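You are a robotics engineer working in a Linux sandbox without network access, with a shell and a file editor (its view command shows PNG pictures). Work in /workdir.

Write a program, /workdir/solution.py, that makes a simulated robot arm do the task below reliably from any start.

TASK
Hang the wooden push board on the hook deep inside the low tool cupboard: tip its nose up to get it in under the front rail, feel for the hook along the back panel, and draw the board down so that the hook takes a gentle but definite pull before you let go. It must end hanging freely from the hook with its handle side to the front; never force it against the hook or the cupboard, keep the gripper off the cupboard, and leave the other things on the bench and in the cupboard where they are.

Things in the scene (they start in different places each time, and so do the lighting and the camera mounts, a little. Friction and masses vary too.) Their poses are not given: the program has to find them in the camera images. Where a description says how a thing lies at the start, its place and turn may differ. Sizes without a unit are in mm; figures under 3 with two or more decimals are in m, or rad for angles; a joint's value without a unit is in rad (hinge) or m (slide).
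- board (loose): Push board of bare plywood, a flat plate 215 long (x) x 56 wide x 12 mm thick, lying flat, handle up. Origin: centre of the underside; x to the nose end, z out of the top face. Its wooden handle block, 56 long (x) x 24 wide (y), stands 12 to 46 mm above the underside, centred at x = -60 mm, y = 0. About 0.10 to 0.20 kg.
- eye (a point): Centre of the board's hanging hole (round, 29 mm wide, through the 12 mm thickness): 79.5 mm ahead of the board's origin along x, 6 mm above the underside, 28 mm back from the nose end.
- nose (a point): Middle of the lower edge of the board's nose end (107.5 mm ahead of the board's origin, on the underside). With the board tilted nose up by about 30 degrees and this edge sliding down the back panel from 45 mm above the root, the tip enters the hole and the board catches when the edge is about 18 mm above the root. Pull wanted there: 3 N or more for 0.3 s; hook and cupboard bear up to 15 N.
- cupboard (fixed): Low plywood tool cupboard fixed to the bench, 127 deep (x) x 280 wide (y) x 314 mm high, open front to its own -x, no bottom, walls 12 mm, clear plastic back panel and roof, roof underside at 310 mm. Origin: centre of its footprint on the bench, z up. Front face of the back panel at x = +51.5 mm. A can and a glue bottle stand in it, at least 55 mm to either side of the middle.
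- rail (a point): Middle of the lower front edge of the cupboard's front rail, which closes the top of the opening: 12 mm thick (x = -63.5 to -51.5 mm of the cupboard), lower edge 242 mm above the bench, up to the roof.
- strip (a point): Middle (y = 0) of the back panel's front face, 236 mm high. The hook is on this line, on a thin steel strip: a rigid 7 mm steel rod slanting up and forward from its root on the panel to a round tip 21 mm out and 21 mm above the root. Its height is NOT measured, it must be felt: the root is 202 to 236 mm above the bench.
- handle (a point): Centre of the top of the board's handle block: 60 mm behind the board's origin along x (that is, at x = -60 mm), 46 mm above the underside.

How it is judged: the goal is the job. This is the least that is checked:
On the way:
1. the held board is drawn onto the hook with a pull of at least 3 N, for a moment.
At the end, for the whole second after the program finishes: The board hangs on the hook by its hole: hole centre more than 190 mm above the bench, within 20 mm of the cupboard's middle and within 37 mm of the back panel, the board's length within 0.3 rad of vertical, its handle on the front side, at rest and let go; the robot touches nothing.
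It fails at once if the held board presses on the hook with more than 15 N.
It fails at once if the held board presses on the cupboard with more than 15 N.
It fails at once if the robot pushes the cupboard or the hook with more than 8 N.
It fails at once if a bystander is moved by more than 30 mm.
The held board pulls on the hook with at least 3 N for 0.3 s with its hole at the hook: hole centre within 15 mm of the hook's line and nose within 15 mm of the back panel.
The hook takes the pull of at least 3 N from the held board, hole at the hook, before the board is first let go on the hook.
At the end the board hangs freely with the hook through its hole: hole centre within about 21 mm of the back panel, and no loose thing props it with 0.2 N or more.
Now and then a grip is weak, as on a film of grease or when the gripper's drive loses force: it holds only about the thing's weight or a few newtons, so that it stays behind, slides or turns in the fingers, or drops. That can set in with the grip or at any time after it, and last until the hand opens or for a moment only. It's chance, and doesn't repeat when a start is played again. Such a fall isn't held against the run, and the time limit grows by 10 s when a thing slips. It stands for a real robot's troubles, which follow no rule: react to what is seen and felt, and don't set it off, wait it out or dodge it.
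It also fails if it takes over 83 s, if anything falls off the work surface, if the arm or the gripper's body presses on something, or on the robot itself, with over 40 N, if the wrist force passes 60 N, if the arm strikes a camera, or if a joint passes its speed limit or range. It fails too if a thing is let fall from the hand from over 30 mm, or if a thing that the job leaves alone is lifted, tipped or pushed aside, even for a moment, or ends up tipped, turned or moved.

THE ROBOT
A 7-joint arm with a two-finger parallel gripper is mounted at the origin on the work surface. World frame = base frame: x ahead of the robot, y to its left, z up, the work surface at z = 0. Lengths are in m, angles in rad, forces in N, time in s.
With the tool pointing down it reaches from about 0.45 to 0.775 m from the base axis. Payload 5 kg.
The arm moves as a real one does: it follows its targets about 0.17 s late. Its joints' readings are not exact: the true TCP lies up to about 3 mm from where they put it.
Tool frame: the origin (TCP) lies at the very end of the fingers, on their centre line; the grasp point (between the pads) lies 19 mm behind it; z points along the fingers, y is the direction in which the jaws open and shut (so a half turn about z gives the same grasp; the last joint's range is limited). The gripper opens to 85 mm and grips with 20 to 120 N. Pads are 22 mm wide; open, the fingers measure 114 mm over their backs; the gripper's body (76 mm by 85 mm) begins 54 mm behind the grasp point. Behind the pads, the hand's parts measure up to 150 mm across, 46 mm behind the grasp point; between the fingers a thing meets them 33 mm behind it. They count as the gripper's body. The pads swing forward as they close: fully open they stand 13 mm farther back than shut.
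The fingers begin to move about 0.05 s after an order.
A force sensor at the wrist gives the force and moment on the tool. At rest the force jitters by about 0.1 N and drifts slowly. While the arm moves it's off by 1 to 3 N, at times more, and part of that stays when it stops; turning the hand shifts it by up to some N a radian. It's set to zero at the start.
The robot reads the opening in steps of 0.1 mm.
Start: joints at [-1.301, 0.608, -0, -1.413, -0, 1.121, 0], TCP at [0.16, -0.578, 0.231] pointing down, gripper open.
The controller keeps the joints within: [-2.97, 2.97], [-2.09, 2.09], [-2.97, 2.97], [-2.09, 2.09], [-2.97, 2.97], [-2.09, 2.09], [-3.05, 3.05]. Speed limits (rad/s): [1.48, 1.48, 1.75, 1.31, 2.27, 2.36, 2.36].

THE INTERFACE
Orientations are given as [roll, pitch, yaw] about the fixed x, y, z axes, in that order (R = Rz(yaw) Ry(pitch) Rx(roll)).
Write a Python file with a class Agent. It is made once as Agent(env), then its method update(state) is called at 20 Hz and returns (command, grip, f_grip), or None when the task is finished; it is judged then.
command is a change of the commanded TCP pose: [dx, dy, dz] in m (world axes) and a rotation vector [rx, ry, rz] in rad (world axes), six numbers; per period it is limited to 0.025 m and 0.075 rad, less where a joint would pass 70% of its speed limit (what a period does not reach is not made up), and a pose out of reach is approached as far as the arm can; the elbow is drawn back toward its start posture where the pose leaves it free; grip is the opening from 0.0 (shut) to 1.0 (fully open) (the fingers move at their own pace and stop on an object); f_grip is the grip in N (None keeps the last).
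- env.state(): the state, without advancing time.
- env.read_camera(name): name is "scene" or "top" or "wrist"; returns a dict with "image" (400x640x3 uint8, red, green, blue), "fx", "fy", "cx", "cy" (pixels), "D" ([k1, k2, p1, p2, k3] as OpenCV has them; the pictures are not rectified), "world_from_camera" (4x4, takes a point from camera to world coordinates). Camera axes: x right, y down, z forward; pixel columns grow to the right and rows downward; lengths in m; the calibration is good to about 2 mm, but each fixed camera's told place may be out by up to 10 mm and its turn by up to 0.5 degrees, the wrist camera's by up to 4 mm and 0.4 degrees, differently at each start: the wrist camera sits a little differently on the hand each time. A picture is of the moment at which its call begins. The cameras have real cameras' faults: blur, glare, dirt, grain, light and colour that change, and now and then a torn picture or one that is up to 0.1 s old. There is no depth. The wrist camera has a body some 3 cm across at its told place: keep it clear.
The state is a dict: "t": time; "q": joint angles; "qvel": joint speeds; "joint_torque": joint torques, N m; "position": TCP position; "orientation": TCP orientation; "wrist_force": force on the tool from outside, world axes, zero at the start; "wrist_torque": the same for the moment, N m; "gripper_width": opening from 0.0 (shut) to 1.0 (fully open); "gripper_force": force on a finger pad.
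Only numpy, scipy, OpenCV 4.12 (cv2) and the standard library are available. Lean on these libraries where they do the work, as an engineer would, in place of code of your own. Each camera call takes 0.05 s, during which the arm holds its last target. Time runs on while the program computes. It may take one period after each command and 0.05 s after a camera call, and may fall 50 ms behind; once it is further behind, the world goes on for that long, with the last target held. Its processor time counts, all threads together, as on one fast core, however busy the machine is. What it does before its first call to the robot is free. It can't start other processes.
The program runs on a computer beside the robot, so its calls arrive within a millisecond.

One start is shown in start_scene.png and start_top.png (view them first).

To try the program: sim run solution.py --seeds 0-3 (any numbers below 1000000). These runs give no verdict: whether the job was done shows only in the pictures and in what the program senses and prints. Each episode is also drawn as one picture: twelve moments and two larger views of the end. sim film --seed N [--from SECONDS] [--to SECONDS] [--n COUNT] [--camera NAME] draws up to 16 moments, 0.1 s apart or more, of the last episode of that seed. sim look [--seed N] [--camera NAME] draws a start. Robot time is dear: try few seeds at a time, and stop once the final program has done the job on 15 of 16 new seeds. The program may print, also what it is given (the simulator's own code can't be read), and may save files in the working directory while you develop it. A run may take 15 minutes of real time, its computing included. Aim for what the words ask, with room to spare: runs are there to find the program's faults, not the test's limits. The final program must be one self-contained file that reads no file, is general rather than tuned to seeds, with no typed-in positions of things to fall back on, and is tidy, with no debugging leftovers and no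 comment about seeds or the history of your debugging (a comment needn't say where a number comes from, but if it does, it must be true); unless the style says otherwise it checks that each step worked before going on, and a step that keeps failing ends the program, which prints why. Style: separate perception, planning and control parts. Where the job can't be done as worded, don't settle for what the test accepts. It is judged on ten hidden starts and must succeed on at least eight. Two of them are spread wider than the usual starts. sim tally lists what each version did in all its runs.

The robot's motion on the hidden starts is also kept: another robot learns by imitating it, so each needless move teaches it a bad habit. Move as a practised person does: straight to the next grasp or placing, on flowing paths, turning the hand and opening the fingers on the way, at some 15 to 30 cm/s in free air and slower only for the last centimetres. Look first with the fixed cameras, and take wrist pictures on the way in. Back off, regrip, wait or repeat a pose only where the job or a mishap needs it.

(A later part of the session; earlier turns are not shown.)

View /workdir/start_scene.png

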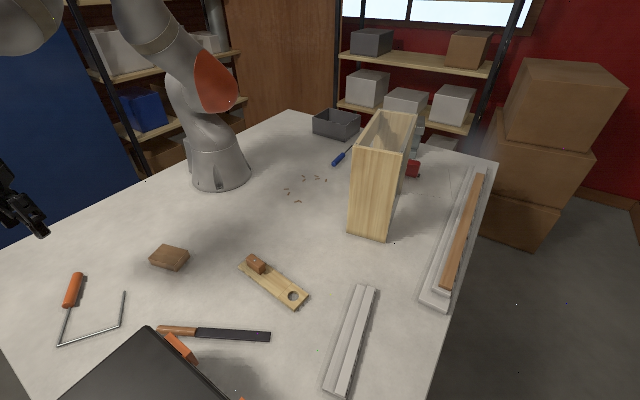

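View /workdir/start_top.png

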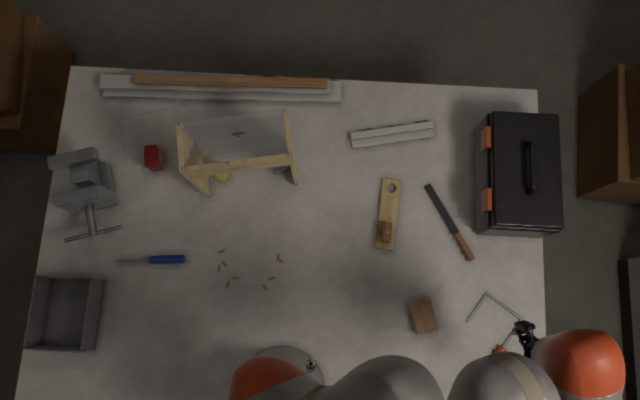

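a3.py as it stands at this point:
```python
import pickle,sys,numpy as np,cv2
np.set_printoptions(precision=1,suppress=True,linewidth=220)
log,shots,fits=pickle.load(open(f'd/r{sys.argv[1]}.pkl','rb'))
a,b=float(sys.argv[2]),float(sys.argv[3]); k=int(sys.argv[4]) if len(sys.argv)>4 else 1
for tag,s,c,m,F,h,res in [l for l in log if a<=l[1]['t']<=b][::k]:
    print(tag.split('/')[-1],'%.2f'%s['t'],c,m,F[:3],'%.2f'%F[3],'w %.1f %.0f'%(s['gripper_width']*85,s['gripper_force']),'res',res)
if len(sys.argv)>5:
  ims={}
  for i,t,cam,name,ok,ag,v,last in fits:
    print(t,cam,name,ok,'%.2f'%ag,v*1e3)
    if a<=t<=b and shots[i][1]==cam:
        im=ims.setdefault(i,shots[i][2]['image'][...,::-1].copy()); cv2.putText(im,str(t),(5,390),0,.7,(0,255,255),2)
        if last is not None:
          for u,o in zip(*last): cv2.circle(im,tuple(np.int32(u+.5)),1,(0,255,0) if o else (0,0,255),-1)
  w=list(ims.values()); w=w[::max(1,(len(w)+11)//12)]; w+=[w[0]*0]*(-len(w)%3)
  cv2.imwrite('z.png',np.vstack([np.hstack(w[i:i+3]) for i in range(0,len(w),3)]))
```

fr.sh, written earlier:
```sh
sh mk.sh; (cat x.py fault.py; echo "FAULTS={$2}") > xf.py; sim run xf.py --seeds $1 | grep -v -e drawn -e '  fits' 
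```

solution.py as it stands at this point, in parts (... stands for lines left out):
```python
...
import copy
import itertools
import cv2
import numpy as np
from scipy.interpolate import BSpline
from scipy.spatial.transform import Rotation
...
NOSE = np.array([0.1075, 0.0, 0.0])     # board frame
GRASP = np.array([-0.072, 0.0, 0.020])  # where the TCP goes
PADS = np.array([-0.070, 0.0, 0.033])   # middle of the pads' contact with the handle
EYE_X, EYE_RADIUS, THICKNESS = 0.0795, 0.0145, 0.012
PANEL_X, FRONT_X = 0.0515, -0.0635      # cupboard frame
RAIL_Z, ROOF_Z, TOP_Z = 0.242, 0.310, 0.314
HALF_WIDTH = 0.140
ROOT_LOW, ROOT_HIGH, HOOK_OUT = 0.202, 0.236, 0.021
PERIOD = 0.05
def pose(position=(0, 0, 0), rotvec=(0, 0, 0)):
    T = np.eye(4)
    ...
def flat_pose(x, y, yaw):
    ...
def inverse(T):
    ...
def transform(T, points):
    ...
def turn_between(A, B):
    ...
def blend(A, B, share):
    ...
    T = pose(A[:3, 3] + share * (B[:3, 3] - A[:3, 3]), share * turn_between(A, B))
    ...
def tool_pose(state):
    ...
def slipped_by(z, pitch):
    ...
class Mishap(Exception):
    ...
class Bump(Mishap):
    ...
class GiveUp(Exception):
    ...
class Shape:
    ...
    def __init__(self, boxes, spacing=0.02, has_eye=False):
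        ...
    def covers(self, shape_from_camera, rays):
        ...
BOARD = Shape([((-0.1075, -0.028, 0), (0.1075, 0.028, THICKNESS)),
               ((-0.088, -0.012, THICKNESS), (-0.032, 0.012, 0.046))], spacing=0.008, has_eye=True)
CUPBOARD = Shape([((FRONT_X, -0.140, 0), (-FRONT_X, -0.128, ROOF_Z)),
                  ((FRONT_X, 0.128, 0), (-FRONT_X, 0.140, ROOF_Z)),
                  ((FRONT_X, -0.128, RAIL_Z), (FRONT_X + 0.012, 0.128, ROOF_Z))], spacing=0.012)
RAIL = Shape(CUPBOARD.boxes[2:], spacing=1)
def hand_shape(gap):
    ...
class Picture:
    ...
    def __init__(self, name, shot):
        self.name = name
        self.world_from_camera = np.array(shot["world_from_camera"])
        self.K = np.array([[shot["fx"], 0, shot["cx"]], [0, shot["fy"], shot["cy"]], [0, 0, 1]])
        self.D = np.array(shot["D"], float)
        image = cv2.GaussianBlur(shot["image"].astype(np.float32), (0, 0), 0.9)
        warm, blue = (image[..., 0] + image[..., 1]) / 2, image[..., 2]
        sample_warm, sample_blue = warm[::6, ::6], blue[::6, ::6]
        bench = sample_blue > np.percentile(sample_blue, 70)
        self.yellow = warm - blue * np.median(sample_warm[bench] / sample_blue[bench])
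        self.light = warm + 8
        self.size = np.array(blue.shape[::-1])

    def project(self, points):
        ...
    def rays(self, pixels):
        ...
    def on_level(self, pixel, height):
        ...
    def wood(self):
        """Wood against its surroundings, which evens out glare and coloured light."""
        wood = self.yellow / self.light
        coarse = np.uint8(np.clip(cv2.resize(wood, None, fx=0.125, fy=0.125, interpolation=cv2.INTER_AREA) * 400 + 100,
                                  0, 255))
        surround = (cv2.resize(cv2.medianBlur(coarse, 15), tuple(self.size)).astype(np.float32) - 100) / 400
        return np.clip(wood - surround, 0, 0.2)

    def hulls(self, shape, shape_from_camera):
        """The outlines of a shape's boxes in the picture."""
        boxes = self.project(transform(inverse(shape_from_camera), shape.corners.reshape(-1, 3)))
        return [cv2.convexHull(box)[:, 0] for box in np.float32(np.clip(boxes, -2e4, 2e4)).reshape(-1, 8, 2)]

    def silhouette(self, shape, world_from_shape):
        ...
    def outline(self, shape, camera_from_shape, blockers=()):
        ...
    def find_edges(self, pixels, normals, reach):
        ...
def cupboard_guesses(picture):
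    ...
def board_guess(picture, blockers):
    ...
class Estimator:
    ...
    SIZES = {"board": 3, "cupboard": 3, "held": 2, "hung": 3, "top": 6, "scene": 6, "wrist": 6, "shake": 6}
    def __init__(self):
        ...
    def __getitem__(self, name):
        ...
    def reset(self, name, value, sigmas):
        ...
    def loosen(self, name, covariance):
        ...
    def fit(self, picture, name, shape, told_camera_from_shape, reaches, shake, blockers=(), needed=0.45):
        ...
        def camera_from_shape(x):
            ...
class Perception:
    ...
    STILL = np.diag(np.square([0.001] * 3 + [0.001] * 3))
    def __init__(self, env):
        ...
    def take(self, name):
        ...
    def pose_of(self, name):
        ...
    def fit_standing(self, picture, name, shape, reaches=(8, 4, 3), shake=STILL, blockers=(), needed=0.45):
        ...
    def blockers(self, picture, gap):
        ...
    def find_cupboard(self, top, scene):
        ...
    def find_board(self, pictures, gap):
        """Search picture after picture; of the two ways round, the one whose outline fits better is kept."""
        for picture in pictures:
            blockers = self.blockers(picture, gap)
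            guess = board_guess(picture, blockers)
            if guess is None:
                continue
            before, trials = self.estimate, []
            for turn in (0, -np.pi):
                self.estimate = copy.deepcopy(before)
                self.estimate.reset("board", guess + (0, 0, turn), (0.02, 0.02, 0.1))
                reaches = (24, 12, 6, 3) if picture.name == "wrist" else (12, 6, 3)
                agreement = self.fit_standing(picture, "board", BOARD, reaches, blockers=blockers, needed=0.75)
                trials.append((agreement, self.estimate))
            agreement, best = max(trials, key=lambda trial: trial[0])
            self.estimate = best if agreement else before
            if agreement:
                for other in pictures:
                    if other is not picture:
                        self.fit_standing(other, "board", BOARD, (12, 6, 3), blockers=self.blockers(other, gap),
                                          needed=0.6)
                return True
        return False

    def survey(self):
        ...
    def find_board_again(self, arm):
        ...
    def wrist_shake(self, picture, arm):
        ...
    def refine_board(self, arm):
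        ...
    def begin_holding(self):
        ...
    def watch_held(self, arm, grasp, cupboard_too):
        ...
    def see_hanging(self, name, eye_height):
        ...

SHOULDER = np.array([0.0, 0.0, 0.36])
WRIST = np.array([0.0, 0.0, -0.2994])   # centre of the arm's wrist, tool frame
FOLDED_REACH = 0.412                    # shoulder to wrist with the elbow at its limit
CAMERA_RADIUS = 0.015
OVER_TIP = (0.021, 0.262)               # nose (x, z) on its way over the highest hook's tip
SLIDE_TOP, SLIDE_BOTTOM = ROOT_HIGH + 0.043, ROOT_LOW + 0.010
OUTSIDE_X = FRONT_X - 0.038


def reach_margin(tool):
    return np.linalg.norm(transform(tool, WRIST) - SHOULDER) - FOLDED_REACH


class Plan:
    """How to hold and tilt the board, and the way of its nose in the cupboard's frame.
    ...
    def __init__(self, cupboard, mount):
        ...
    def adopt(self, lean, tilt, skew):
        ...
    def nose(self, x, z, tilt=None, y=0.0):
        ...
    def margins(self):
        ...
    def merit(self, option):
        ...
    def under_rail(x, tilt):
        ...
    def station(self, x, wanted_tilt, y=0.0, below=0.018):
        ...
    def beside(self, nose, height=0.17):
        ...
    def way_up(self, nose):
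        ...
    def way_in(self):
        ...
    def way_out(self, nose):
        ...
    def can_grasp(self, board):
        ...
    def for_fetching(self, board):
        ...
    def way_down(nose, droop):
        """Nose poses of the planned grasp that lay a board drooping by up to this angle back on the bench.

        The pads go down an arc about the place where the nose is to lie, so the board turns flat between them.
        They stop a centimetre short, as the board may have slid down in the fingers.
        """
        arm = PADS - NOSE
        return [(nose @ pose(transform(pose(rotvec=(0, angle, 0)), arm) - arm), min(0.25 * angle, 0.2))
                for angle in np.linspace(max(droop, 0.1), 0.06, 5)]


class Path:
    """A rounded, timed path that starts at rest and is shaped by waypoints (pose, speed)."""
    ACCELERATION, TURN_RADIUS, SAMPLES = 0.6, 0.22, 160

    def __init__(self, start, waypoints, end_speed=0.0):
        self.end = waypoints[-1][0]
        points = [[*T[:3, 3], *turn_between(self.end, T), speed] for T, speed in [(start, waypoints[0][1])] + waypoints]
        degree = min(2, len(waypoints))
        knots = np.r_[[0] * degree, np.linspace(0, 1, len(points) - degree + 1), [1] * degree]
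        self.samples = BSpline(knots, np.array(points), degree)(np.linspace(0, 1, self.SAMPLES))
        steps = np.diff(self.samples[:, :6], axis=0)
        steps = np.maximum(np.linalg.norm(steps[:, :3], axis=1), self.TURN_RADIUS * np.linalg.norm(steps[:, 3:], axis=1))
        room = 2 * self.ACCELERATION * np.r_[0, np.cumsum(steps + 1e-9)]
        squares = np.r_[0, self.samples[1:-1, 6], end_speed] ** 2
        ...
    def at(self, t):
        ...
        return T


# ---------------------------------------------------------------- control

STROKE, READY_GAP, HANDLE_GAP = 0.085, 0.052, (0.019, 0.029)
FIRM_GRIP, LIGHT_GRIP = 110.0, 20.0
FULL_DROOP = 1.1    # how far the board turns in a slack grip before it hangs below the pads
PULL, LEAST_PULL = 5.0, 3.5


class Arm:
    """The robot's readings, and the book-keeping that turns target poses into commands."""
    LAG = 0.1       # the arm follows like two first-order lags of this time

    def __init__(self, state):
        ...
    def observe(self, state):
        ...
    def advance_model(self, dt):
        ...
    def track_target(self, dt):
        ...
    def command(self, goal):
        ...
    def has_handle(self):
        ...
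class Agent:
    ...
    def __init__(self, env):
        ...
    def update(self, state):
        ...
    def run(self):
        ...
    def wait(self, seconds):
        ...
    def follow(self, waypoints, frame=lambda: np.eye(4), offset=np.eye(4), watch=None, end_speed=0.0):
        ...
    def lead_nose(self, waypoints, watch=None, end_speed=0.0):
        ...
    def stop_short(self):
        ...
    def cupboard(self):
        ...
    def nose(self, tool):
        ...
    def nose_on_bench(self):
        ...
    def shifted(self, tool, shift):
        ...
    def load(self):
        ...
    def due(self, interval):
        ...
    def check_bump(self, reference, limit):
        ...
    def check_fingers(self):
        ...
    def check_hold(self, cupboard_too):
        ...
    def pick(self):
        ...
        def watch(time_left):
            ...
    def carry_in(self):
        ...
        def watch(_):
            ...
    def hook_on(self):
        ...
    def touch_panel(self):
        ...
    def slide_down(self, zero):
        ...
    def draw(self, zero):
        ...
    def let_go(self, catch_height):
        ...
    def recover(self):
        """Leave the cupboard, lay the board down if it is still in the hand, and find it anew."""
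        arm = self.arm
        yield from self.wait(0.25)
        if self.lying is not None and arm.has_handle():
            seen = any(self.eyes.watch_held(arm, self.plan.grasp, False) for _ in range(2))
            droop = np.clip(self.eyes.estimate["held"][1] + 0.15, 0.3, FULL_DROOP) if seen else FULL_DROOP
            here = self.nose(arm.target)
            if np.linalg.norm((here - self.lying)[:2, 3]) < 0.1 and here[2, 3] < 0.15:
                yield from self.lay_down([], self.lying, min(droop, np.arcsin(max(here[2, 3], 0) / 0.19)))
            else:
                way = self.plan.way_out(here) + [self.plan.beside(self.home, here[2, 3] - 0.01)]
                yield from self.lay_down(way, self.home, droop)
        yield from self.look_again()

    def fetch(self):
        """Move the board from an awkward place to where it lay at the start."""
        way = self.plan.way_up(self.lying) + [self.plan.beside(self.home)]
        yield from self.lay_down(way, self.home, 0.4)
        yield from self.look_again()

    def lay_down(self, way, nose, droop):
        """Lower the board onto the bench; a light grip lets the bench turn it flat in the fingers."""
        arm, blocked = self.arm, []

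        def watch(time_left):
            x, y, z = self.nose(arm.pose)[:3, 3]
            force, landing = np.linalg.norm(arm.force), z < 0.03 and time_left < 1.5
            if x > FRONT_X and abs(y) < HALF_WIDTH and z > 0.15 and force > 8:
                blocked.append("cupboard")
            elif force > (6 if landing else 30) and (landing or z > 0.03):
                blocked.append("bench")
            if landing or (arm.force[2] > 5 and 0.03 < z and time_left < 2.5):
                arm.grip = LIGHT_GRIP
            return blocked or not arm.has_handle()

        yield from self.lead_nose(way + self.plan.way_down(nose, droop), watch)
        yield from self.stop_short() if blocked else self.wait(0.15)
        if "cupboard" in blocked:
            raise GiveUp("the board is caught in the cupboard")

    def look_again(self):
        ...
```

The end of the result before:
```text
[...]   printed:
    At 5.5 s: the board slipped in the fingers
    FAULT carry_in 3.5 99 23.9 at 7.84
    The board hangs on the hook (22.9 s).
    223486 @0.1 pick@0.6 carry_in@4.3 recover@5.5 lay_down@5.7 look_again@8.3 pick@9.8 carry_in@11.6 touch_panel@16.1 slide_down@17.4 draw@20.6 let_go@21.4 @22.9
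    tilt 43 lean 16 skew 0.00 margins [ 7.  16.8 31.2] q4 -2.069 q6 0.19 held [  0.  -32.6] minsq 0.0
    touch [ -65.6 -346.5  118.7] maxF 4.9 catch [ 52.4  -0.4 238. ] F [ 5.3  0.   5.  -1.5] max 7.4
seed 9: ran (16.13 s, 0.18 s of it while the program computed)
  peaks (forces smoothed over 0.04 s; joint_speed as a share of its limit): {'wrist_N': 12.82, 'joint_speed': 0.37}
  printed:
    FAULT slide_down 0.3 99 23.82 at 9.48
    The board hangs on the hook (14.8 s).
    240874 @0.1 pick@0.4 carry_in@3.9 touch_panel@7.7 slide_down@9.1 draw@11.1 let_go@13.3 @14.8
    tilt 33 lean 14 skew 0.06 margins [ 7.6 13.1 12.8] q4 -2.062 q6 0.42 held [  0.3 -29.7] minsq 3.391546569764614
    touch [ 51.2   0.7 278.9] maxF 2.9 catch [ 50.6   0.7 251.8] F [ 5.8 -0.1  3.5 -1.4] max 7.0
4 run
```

```bash
cd /workdir; python3 a3.py 223486 4.4 6.2 2 v | head -40; sim film --seed 6 --from 5.6 --to 15.9 --n 16 --camera scene;  sim film --seed 6 --from 12 --to 15.9 --n 12 --camera wrist
```

View /workdir/z.png

View /workdir/pics/part_5_6.png

View /workdir/pics/part_6_6.png

```text
carry_in 4.49 [ -22.7 -483.2   18.5] [ -22.  -485.8    2.2] [ 0.6 -0.3 -1.8] -0.32 w 22.2 108 res [-0.  -0.  -0.7]
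carry_in 4.59 [ -24.9 -476.2   34.8] [ -22.4 -485.1    6.3] [ 0.5  0.1 -2.8] -0.34 w 22.2 108 res [-0.1 -0.5 -2.2]
carry_in 4.69 [ -28.6 -464.5   50.9] [ -23.2 -482.2   17.8] [ 1.3 -0.7 -2.3] -0.32 w 22.2 108 res [ 0.3 -1.  -1.3]
carry_in 4.84 [ -35.5 -442.3   71. ] [ -25.7 -473.3   37.3] [ 2.  -0.9 -1.7] -0.37 w 22.2 108 res [ 1.1 -2.3 -1.1]
carry_in 4.94 [ -40.8 -425.6   82.4] [ -29.4 -461.3   52.1] [ 0.4  1.1 -0.7] -0.33 w 22.2 107 res [ 1.  -1.9 -0.3]
carry_in 5.09 [ -48.5 -400.9   95.9] [ -36.3 -438.    72.8] [ 0.3  0.7 -0.6] -0.50 w 22.1 110 res [ 0.7 -0.3  1.1]
carry_in 5.19 [ -55.2 -379.6  105.8] [ -40.8 -424.    82.5] [ 0.6 -2.4 -2. ] -0.34 w 22.1 109 res [ 1.3 -1.9  0.1]
carry_in 5.29 [ -61.5 -360.   113.7] [ -47.1 -403.8   93.7] [ 0.1  1.2 -1.9] -0.30 w 22.1 109 res [0.8 0.  0.8]
recover 5.49 [ -66.7 -343.4  119.8] [ -57.5 -371.1  109.1] [ 0.4 -0.6 -2.1] -0.32 w 22.1 109 res [ 1.8 -2.9 -0.5]
recover 5.64 [ -66.7 -343.4  119.8] [ -63.7 -351.9  116.6] [-0.5  1.7 -1.1] -0.27 w 22.1 109 res [0.3 0.3 0.3]
lay_down 5.74 [ -67.5 -341.   119.6] [ -65.6 -346.5  118.7] [-0.2  0.9 -1.4] -0.30 w 22.1 109 res [-0.2  1.   0.5]
lay_down 5.89 [ -70.4 -331.7  118.9] [ -66.6 -343.7  119.5] [ 0.6 -0.8 -1.5] -0.33 w 22.1 109 res [ 0.3 -0.6  0.3]
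lay_down 5.99 [ -74.7 -317.7  117.6] [ -68.  -339.4  119.3] [ 1.3 -1.7 -2.2] -0.33 w 22.1 109 res [ 0.5 -1.1  0.2]
lay_down 6.09 [ -80.6 -297.8  115. ] [ -70.5 -331.   118.7] [ 0.1 -2.  -1.4] -0.32 w 22.1 109 res [ 0.6 -1.2  0.2]
lay_down 6.19 [ -86.6 -275.2  109.1] [ -74.4 -317.5  117.3] [ 0.8 -0.2 -0.8] -0.31 w 22.1 109 res [ 0.7 -1.   0.2]
0.1 top cupboard 0.8806466241129045 0.88 [604.9 245.9 121.2]
0.1 scene cupboard 0.8634045266177877 0.86 [609.5 248.6 117. ]
0.1 scene board 1.0 1.00 [ 542.3 -264.9  276.7]
0.1 scene board 0.7630968601400859 0.76 [  542.   -264.6 -2869. ]
0.1 top board 1.0 1.00 [ 541.7 -265.2  271.8]
2.29 wrist board 1.0 1.00 [ 537.2 -263.1  269.5]
2.54 wrist board 1.0 1.00 [ 536.6 -262.4  271.3]
2.79 wrist board 1.0 1.00 [ 536.5 -261.7  275.8]
3.04 wrist board 1.0 1.00 [ 536.9 -260.6  279. ]
3.29 wrist board 0.8185185185185185 0.82 [ 537.1 -260.4  278.4]
4.39 wrist held 1.0 1.00 [  0.4 -10.8]
4.69 wrist held 1.0 1.00 [  0.4 -15.2]
4.99 wrist held 1.0 1.00 [ 0.4 -0.4]
5.29 wrist held 0.8999999999999999 0.90 [ 0.3 94. ]
5.39 wrist held 1.0 1.00 [  0.2 127.8]
5.49 wrist held 1.0 1.00 [  0.1 133. ]
5.74 wrist held 1.0 1.00 [  0.  132.4]
9.89 scene board 1.0 1.00 [ 543.3 -239.7  231.5]
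9.89 scene board 0.0 0.66 [  560.   -250.  -2862.3]
9.89 top board 0.0 0.21 [ 543.3 -239.7  231.5]
9.89 wrist board 1.0 1.00 [ 543.5 -238.4  228. ]
10.09 wrist board 1.0 1.00 [ 543.5 -238.3  227.7]
10.19 wrist board 1.0 1.00 [ 543.6 -238.2  227.7]
10.44 wrist board 1.0 1.00 [ 543.6 -238.1  227.8]
10.69 wrist board 1.0 1.00 [ 543.6 -238.1  227.8]
picture: /workdir/pics/part_5_6.png
picture: /workdir/pics/part_6_6.png
```

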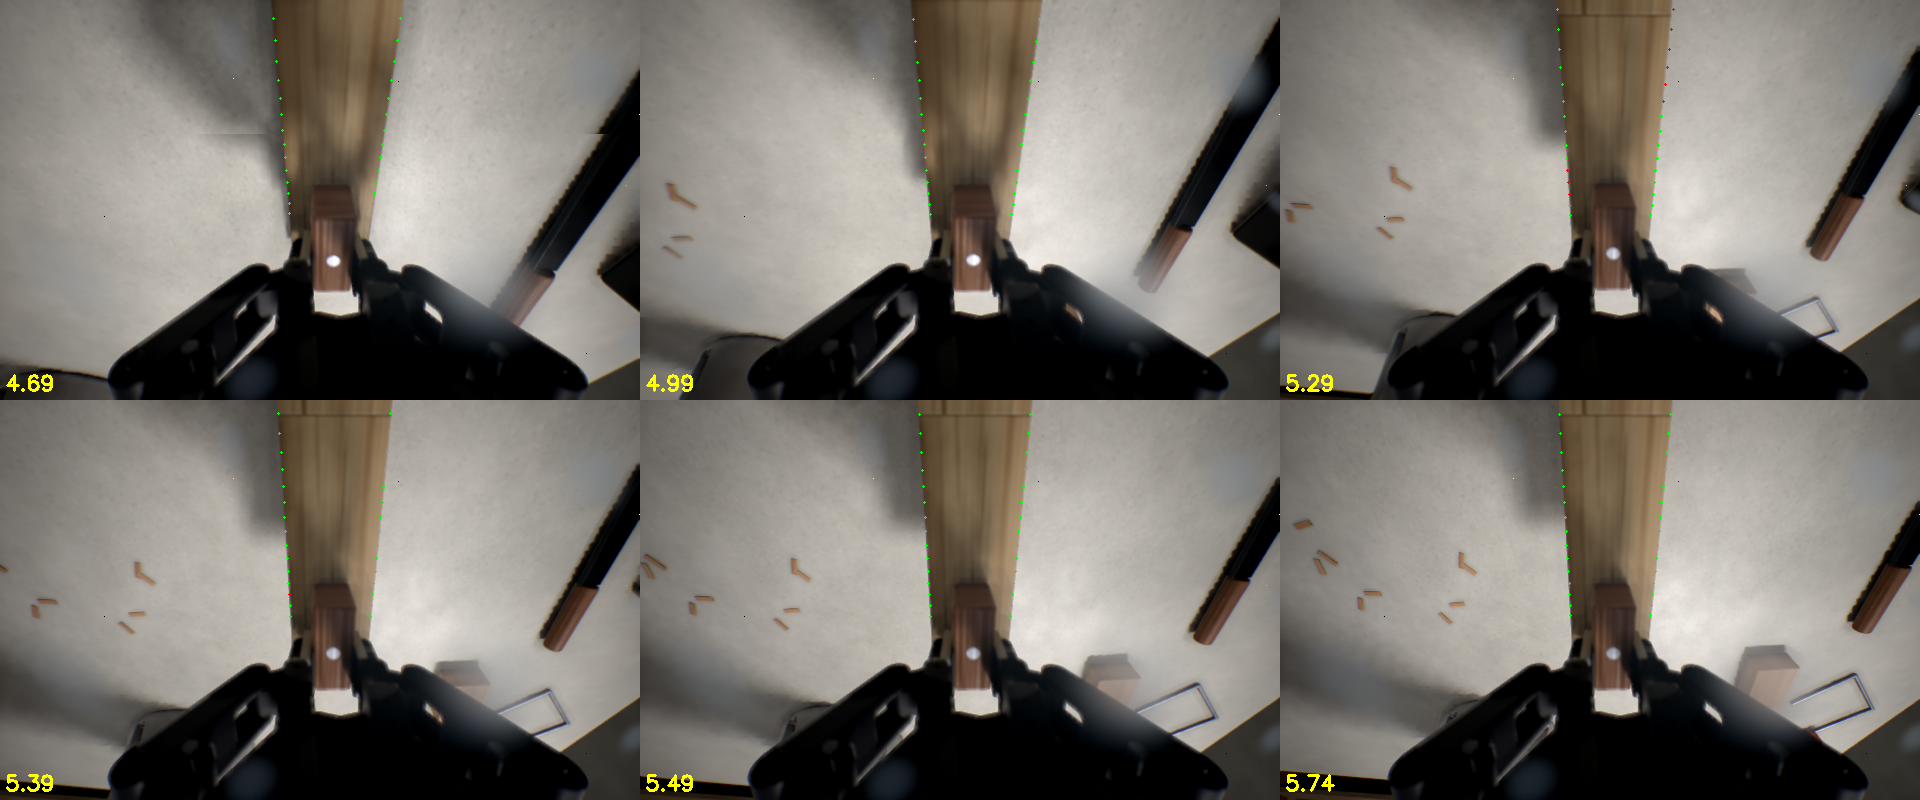

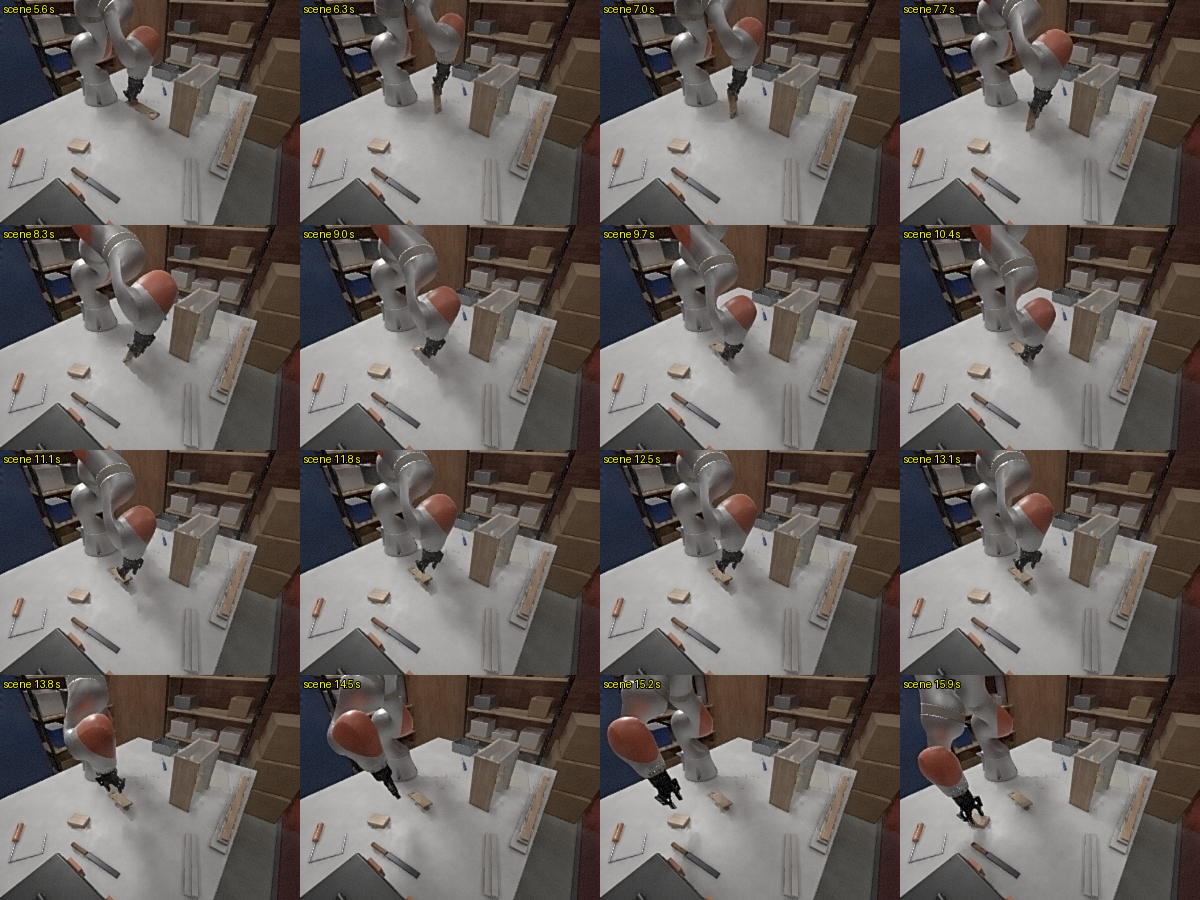

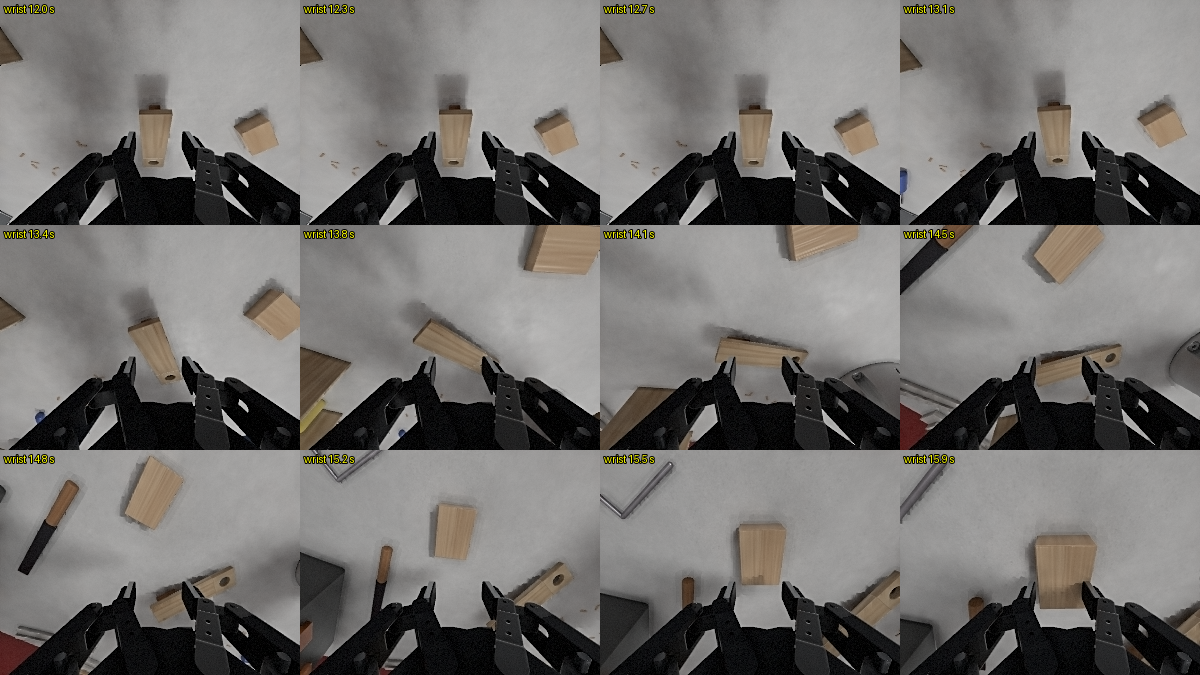

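```bash
cd /workdir; python3 - <<'E'
s=open('solution.py').read()
def rep(a,b):
    global s
    assert s.count(a)==1,(s.count(a),a)
    s=s.replace(a,b)
def cut(a,b,new):
    global s
    i=s.index(a); j=s.index(b,i) if b else len(s)
    s=s[:i]+new+s[j:]
rep("        self.light = warm + 8\n","        self.red = image[..., 0] - image[..., 1]\n        self.light = warm + 8\n")
rep('''    def hulls(''','''    def shows_handle(self, board):
        """Whether a board at this pose has wood where its plate is, and redder wood where its handle is."""
        handle = [(x, y, 0.046) for x in (-0.078, -0.072, -0.048, -0.042) for y in (-0.005, 0, 0.005)]
        plate = [(x, y, THICKNESS) for x in (-0.022, -0.012, -0.002, 0.008) for y in (-0.018, 0, 0.018)]
        pixels = self.project(transform(inverse(self.world_from_camera) @ board, handle + plate))
        u, v = np.int32(np.clip(pixels + 0.5, 0, self.size - 1)).T
        red, yellow = (np.median((layer[v, u] / self.light[v, u]).reshape(2, -1), axis=1)
                       for layer in (self.red, self.yellow))
        return yellow[1] > 0.05 and red[0] > red[1] + 0.04

    def hulls(''')
rep('''                trials.append((agreement, self.estimate))''','''                trials.append((agreement * picture.shows_handle(self.pose_of("board")), self.estimate))''')
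rep('''of the two ways round, the one whose outline fits better is kept."""''','''of the two ways round, the one that fits and has the handle is kept."""''')
cut("        arm = PADS - NOSE\n","class Path",'''        arm = PADS - NOSE
        angles = np.linspace(max(droop, 0.1), 0.06, 5)
        stretches = (1.22 if droop >= FULL_DROOP else 1, 1, 1, 1, 1)    # a dangling nose starts clear of the bench
        return [(nose @ pose(stretch * transform(pose(rotvec=(0, angle, 0)), arm) - arm), min(0.25 * angle, 0.2))
                for angle, stretch in zip(angles, stretches)]

    def way_back(self, here, nose, droop):
        """Nose poses that take a slipped board from here to a place on the bench without dragging it."""
        down = self.way_down(nose, droop)
        way = self.way_out(here)
        height = max(down[0][0][2, 3], min(here[2, 3], 0.19))
        if not way and height > here[2, 3]:
            way = [(pose((0, 0, height - here[2, 3])) @ here, 0.2)]
        if here[1, 3] * np.sign(nose[1, 3]) < 0.2:
            way.append(self.beside(nose, height))
        return way + down[:1] + down


''')
rep("FULL_DROOP = 1.1    # how far the board turns in a slack grip before it hangs below the pads\n","")
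rep("OUTSIDE_X = FRONT_X - 0.038\n","OUTSIDE_X = FRONT_X - 0.038\nFULL_DROOP = 1.3                        # turn in a slack grip at which the board dangles below the pads\n")
cut("            droop = np.clip(self.eyes","        yield from self.look_again()\n\n    def fetch",'''            pitch = self.eyes.estimate["held"][1]
            droop = max(pitch + 0.15, 0.3) if seen and pitch < 0.5 else FULL_DROOP
            here = self.nose(arm.target)
            if np.linalg.norm((here - self.lying)[:2, 3]) < 0.1 and here[2, 3] < 0.1:
                way = self.plan.way_down(self.lying, min(droop, np.arcsin(here[2, 3] / 0.19)))
            else:
                way = self.plan.way_back(here, self.home, droop)
            yield from self.lay_down(way)
''')
rep('''        way = self.plan.way_up(self.lying) + [self.plan.beside(self.home)]
        yield from self.lay_down(way, self.home, 0.4)''','''        plan = self.plan
        yield from self.lay_down(plan.way_up(self.lying) + [plan.beside(self.home)] + plan.way_down(self.home, 0.4))''')
rep("def lay_down(self, way, nose, droop):","def lay_down(self, way):")
rep("self.lead_nose(way + self.plan.way_down(nose, droop), watch)","self.lead_nose(way, watch)")
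rep("arm.force[2] > 5 and 0.03 < z and time_left < 2.5","arm.force[2] > 5 and z > 0.03")
open('solution.py','w').write(s)
E
cat > t3.py <<'E'
import re
src=open('solution.py').read().replace("        return yellow[1] > 0.05","        print(self.name[0],'%.2f %.2f'%(yellow[1],red[0]-red[1]),end=' | ')\n        return yellow[1] > 0.05")
exec(src)
import pickle,glob
class Env:
    def __init__(s,d): s.d=d
    def state(s): return s.d['state']
    def read_camera(s,n): return s.d[n]
for f in sorted(glob.glob('d/s*.pkl')):
    P=Perception(Env(pickle.load(open(f,'rb')))); P.survey(); print(P.find_board([P.take('top')],0))
E
python3 t3.py;  rm d/r*; sh fr.sh 6-8 "217484:('carry_in',1.3,99,23.85),205382:('carry_in',2.0,0.4,23.86),223486:('carry_in',3.5,99,23.9)"
```

```text
s 0.20 0.09 | s 0.20 -0.01 | t 0.23 0.13 | t 0.23 -0.01 | True
s 0.22 0.00 | s 0.22 0.08 | t 0.29 -0.10 | t 0.29 0.18 | True
s 0.11 0.17 | s 0.09 -0.02 | t 0.23 0.17 | t 0.23 -0.06 | True
s 0.23 -0.02 | s 0.22 0.09 | t 0.24 -0.02 | t 0.22 0.17 | True
s 0.26 0.22 | s 0.26 0.00 | t 0.27 0.16 | t 0.27 -0.02 | True
s 0.24 0.08 | s 0.23 -0.07 | t 0.24 0.14 | t 0.23 -0.02 | True
s 0.13 0.21 | s 0.12 -0.01 | t 0.20 0.20 | t 0.21 -0.02 | True
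s 0.21 0.12 | s 0.21 -0.02 | t 0.22 0.14 | t 0.22 -0.01 | True
s 0.19 0.15 | s 0.17 0.01 | t 0.22 0.18 | t 0.22 0.01 | True
s 0.24 -0.05 | s 0.24 0.05 | t 0.07 -0.03 | t 0.07 0.05 | True
s 0.25 0.15 | s 0.25 -0.01 | t 0.26 0.17 | t 0.26 -0.00 | True
s 0.17 0.22 | s 0.16 -0.01 | t 0.21 0.13 | t 0.21 -0.02 | True
s 0.22 -0.01 | s 0.23 0.14 | t 0.24 -0.01 | t 0.24 0.08 | True
s 0.24 0.14 | s 0.24 -0.02 | t 0.22 0.13 | t 0.22 -0.05 | True
s 0.27 0.15 | s 0.26 -0.01 | t 0.20 0.09 | t 0.20 -0.02 | True
s 0.25 -0.00 | s 0.26 0.14 | t 0.23 -0.05 | t 0.24 0.12 | True
seed 6: ran (28.99 s, 0.74 s of it while the program computed)
  peaks (forces smoothed over 0.04 s; joint_speed as a share of its limit): {'wrist_N': 22.07, 'joint_speed': 0.33}
  printed:
    FAULT carry_in 1.3 99 23.85 at 5.78
    At 6.2 s: the grip has gone weak
    The board hangs on the hook (27.6 s).
    217484 @0.1 pick@0.6 carry_in@4.4 recover@6.2 lay_down@6.4 look_again@7.3 pick@7.9 lay_down@10.2 look_again@14.5 pick@15.9 carry_in@17.6 touch_panel@21.7 slide_down@22.9 draw@25.5 let_go@26.1 @27.6
    tilt 43 lean 16 skew 0.00 margins [ 9.4 16.8 31.2] q4 -2.053 q6 0.23 held [  0.2 -27.2] minsq 0.0
    touch [-106.3 -127.6  180.6] maxF 3.3 catch [ 50.5   0.2 246.7] F [ 3.8 -0.1  4.8 -1.4] max 6.4
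seed 7: ran (15.4 s, 3.25 s of it while the program computed)
  peaks (forces smoothed over 0.04 s; joint_speed as a share of its limit): {'wrist_N': 11.96, 'joint_speed': 0.41}
  printed:
    FAULT carry_in 2.0 0.4 23.86 at 6.01
    At 6.4 s: the grip has gone weak
    Stopped at 12.8 s: the board does not lie handle up anywhere in view
    205382 @0.1 pick@0.6 carry_in@4.0 recover@6.4 look_again@6.7 @12.8
    tilt 43 lean 16 skew 0.00 margins [ 4.6 16.8 31.2] q4 -2.070 q6 0.91 held [ 0.9 26.9] minsq 1.0787276923656464
seed 8: ran (34.1 s, 1.25 s of it while the program computed)
  peaks (forces smoothed over 0.04 s; joint_speed as a share of its limit): {'wrist_N': 22.63, 'joint_speed': 0.55}
  printed:
    FAULT carry_in 3.5 99 23.9 at 7.81
    At 8.2 s: the board slipped in the fingers
    The board hangs on the hook (32.8 s).
    223486 @0.1 pick@0.6 carry_in@4.3 recover@8.2 look_again@8.4 pick@9.7 lay_down@12.0 look_again@17.4 pick@18.9 carry_in@21.0 touch_panel@25.4 slide_down@26.6 draw@29.6 let_go@31.2 @32.8
    tilt 43 lean 16 skew 0.00 margins [ 7.  16.8 31.2] q4 -2.085 q6 0.19 held [ -2.5 -29.8] minsq 0.0
    touch [48.1 -6.9  1.6] maxF 7.0 catch [ 49.2   0.1 242.9] F [ 3.2 -0.5  4.9 -1.4] max 5.9
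3 run
```

```bash
cd /workdir; ls -t pics | head -3; python3 a3.py 223486 17 22 4 v | awk '$1>15 || $2>15' | head -60; cp pics/$(ls -t pics | grep film.*_7.png | head -1) y.png
```

View /workdir/y.png

View /workdir/z.png

```text
film_58_8.png
film_58_7.png
film_58_6.png
lay_down 17.02 [ -18.4 -486.4   12.5] [ -17.6 -486.    18.1] [ 0.4  0.  -1.1] 0.39 w 22.1 108 res [-0.7 -0.1  0.6]
lay_down 17.23 [ -18.9 -486.4   10.6] [ -18.8 -486.2   14.1] [ 0.4  0.4 -1.1] 0.41 w 22.1 108 res [-0.6 -0.1  0.6]
look_again 17.43 [ -18.9 -486.4   10.6] [ -19.4 -486.3   12.2] [ 0.8  0.1 -1.4] 0.40 w 22.1 108 res [-0.6 -0.   0.7]
look_again 17.62 [ -18.9 -486.4   10.6] [ -19.4 -486.4   11.9] [ 0.6  0.3 -0. ] 0.23 w 42.7 0 res [-0.5 -0.1  0.9]
look_again 17.82 [ -18.9 -486.4   17.3] [ -19.5 -486.3   11.9] [ 0.5  0.5 -0.6] 0.23 w 51.9 0 res [-0.5 -0.   0.7]
look_again 18.02 [ -18.9 -486.4   47.3] [ -19.5 -486.2   19.8] [ 0.4  0.3 -0.8] 0.25 w 51.9 0 res [-0.5  0.1 -0.3]
look_again 18.23 [ -18.9 -486.4   86.5] [ -19.3 -486.4   47.2] [ 0.7 -1.  -0.5] 0.22 w 51.9 0 res [-0.3 -0.1  0.6]
look_again 18.43 [ -18.9 -486.4  108.5] [ -19.1 -486.6   83.3] [ 0.4 -1.   1.7] 0.23 w 51.9 0 res [-0.1 -0.3  2.9]
look_again 18.62 [ -18.9 -486.4  110.6] [ -19.2 -486.5  105.7] [ 1.2 -0.   0.9] 0.21 w 51.9 0 res [-0.2 -0.2  3.6]
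look_again 18.82 [ -18.9 -486.4  110.6] [ -19.4 -486.4  111.1] [0.7 0.4 0.2] 0.23 w 51.9 0 res [-0.4 -0.1  2.1]
pick 19.65 [ -25.4 -486.9  160.7] [ -30.7 -488.1  195.7] [-1.4  0.4  1.9] 0.26 w 51.9 0 res [-0.2 -0.   1.8]
pick 19.90 [ -20.  -485.2   89.9] [ -24.8 -486.2  154.8] [-1.2  0.3  2.7] 0.13 w 51.9 0 res [-0.2  0.5  1.3]
pick 20.15 [ -19.7 -484.6   20. ] [ -19.6 -484.3   82.5] [0.3 0.8 1.8] -0.16 w 51.9 0 res [-0.2  0.6  2.6]
pick 20.35 [ -19.7 -484.5    3.9] [ -19.3 -484.2   32.6] [ 1.7 -0.5 -1.1] -0.30 w 51.9 0 res [0.  0.3 0.3]
pick 20.55 [ -19.7 -484.5    0.5] [ -19.8 -484.5   11.1] [ 0.   0.5 -0.6] -0.31 w 51.9 0 res [-0.2  0.   0.2]
pick 20.75 [ -19.8 -484.5    1. ] [ -19.9 -484.5    5.1] [ 0.5  0.4 -0.3] -0.30 w 51.9 0 res [-0.2  0.   1. ]
pick 20.95 [ -19.8 -484.5    1.9] [ -19.8 -484.5    4.2] [ 1.8 -0.3  1.8] -0.29 w 23.8 2 res [-0.1 -0.   1.2]
carry_in 21.20 [ -20.6 -481.7   20.4] [ -19.7 -484.4    6.3] [ 0.8  0.  -1.8] -0.31 w 22.1 108 res [-0.1 -0.   0.7]
carry_in 21.40 [ -26.7 -462.7   52.4] [ -21.  -480.8   21.9] [ 0.9 -0.8 -2.5] -0.32 w 22.1 108 res [ 0.2 -1.   0.1]
carry_in 21.65 [ -39.4 -423.4   83.4] [ -27.6 -459.5   55.7] [ 0.5 -0.2 -1.9] -0.31 w 22.1 108 res [ 0.9 -1.9  1.1]
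carry_in 21.90 [ -54.3 -377.3  106.5] [ -39.4 -421.9   85.7] [-0.2 -1.3 -2.2] -0.34 w 22.1 108 res [ 1.2 -1.9  1.5]
0.1 top cupboard 0.8806466241129045 0.88 [604.9 245.9 121.2]
0.1 scene cupboard 0.8634045266177877 0.86 [609.5 248.6 117. ]
0.1 scene board 1.0 1.00 [ 542.3 -264.9  276.7]
0.1 scene board 0.7630968601400859 0.76 [  542.   -264.6 -2869. ]
0.1 top board 1.0 1.00 [ 541.7 -265.2  271.8]
2.26 wrist board 1.0 1.00 [ 537.2 -263.1  269.5]
2.51 wrist board 1.0 1.00 [ 536.6 -262.4  271.3]
2.76 wrist board 1.0 1.00 [ 536.5 -261.7  275.8]
3.01 wrist board 1.0 1.00 [ 536.9 -260.6  279. ]
3.26 wrist board 0.8185185185185185 0.82 [ 537.1 -260.4  278.5]
4.36 wrist held 1.0 1.00 [  0.4 -11.4]
4.66 wrist held 1.0 1.00 [  0.4 -14.7]
4.96 wrist held 1.0 1.00 [  0.5 -16.9]
5.26 wrist held 1.0 1.00 [  0.5 -22.2]
5.56 wrist held 1.0 1.00 [  0.5 -25.6]
5.86 wrist held 1.0 1.00 [  0.5 -26.8]
6.16 wrist held 0.9642857142857143 0.96 [  0.4 -25.2]
6.46 wrist held 1.0 1.00 [  0.4 -26. ]
6.76 wrist held 0.9642857142857143 0.96 [  0.4 -26.9]
7.06 wrist held 1.0 1.00 [  0.4 -27.8]
7.36 wrist held 1.0 1.00 [  0.5 -32.8]
7.36 wrist cupboard 0.832155477031802 0.83 [605.8 254.5 116.6]
7.66 wrist held 0.9642857142857143 0.96 [  0.5 -35.4]
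7.66 wrist cupboard 0.7777477634945099 0.78 [606.5 254.6 115.7]
7.96 wrist held 1.0 1.00 [ 0.3 68. ]
7.96 wrist cupboard 0.8257390684003358 0.83 [606.3 254.5 115.1]
8.06 wrist held 0.0 0.00 [ 0.1 68.4]
8.16 wrist held 0.0 0.00 [ 0.1 68.4]
9.81 scene board 0.0 0.23 [ 300.  -415.   139.6]
9.81 scene board 0.0 0.29 [  300.  -415. -3002.]
9.81 top board 0.0 0.62 [555.  235.  139.6]
9.81 top board 0.0 0.43 [  555.   235. -3002.]
9.81 wrist board 1.0 1.00 [547.8 245.2  72.1]
9.81 wrist board 0.0 0.56 [  545.   245. -3002.]
9.81 scene board 0.9235454051114735 0.92 [548.  245.2  72.2]
9.81 top board 0.0 0.44 [548.  245.2  72.2]
10.38 wrist board 1.0 1.00 [547.9 245.2  72. ]
10.47 wrist board 1.0 1.00 [547.9 245.2  72. ]
10.72 wrist board 1.0 1.00 [547.9 245.2  71.9]
```

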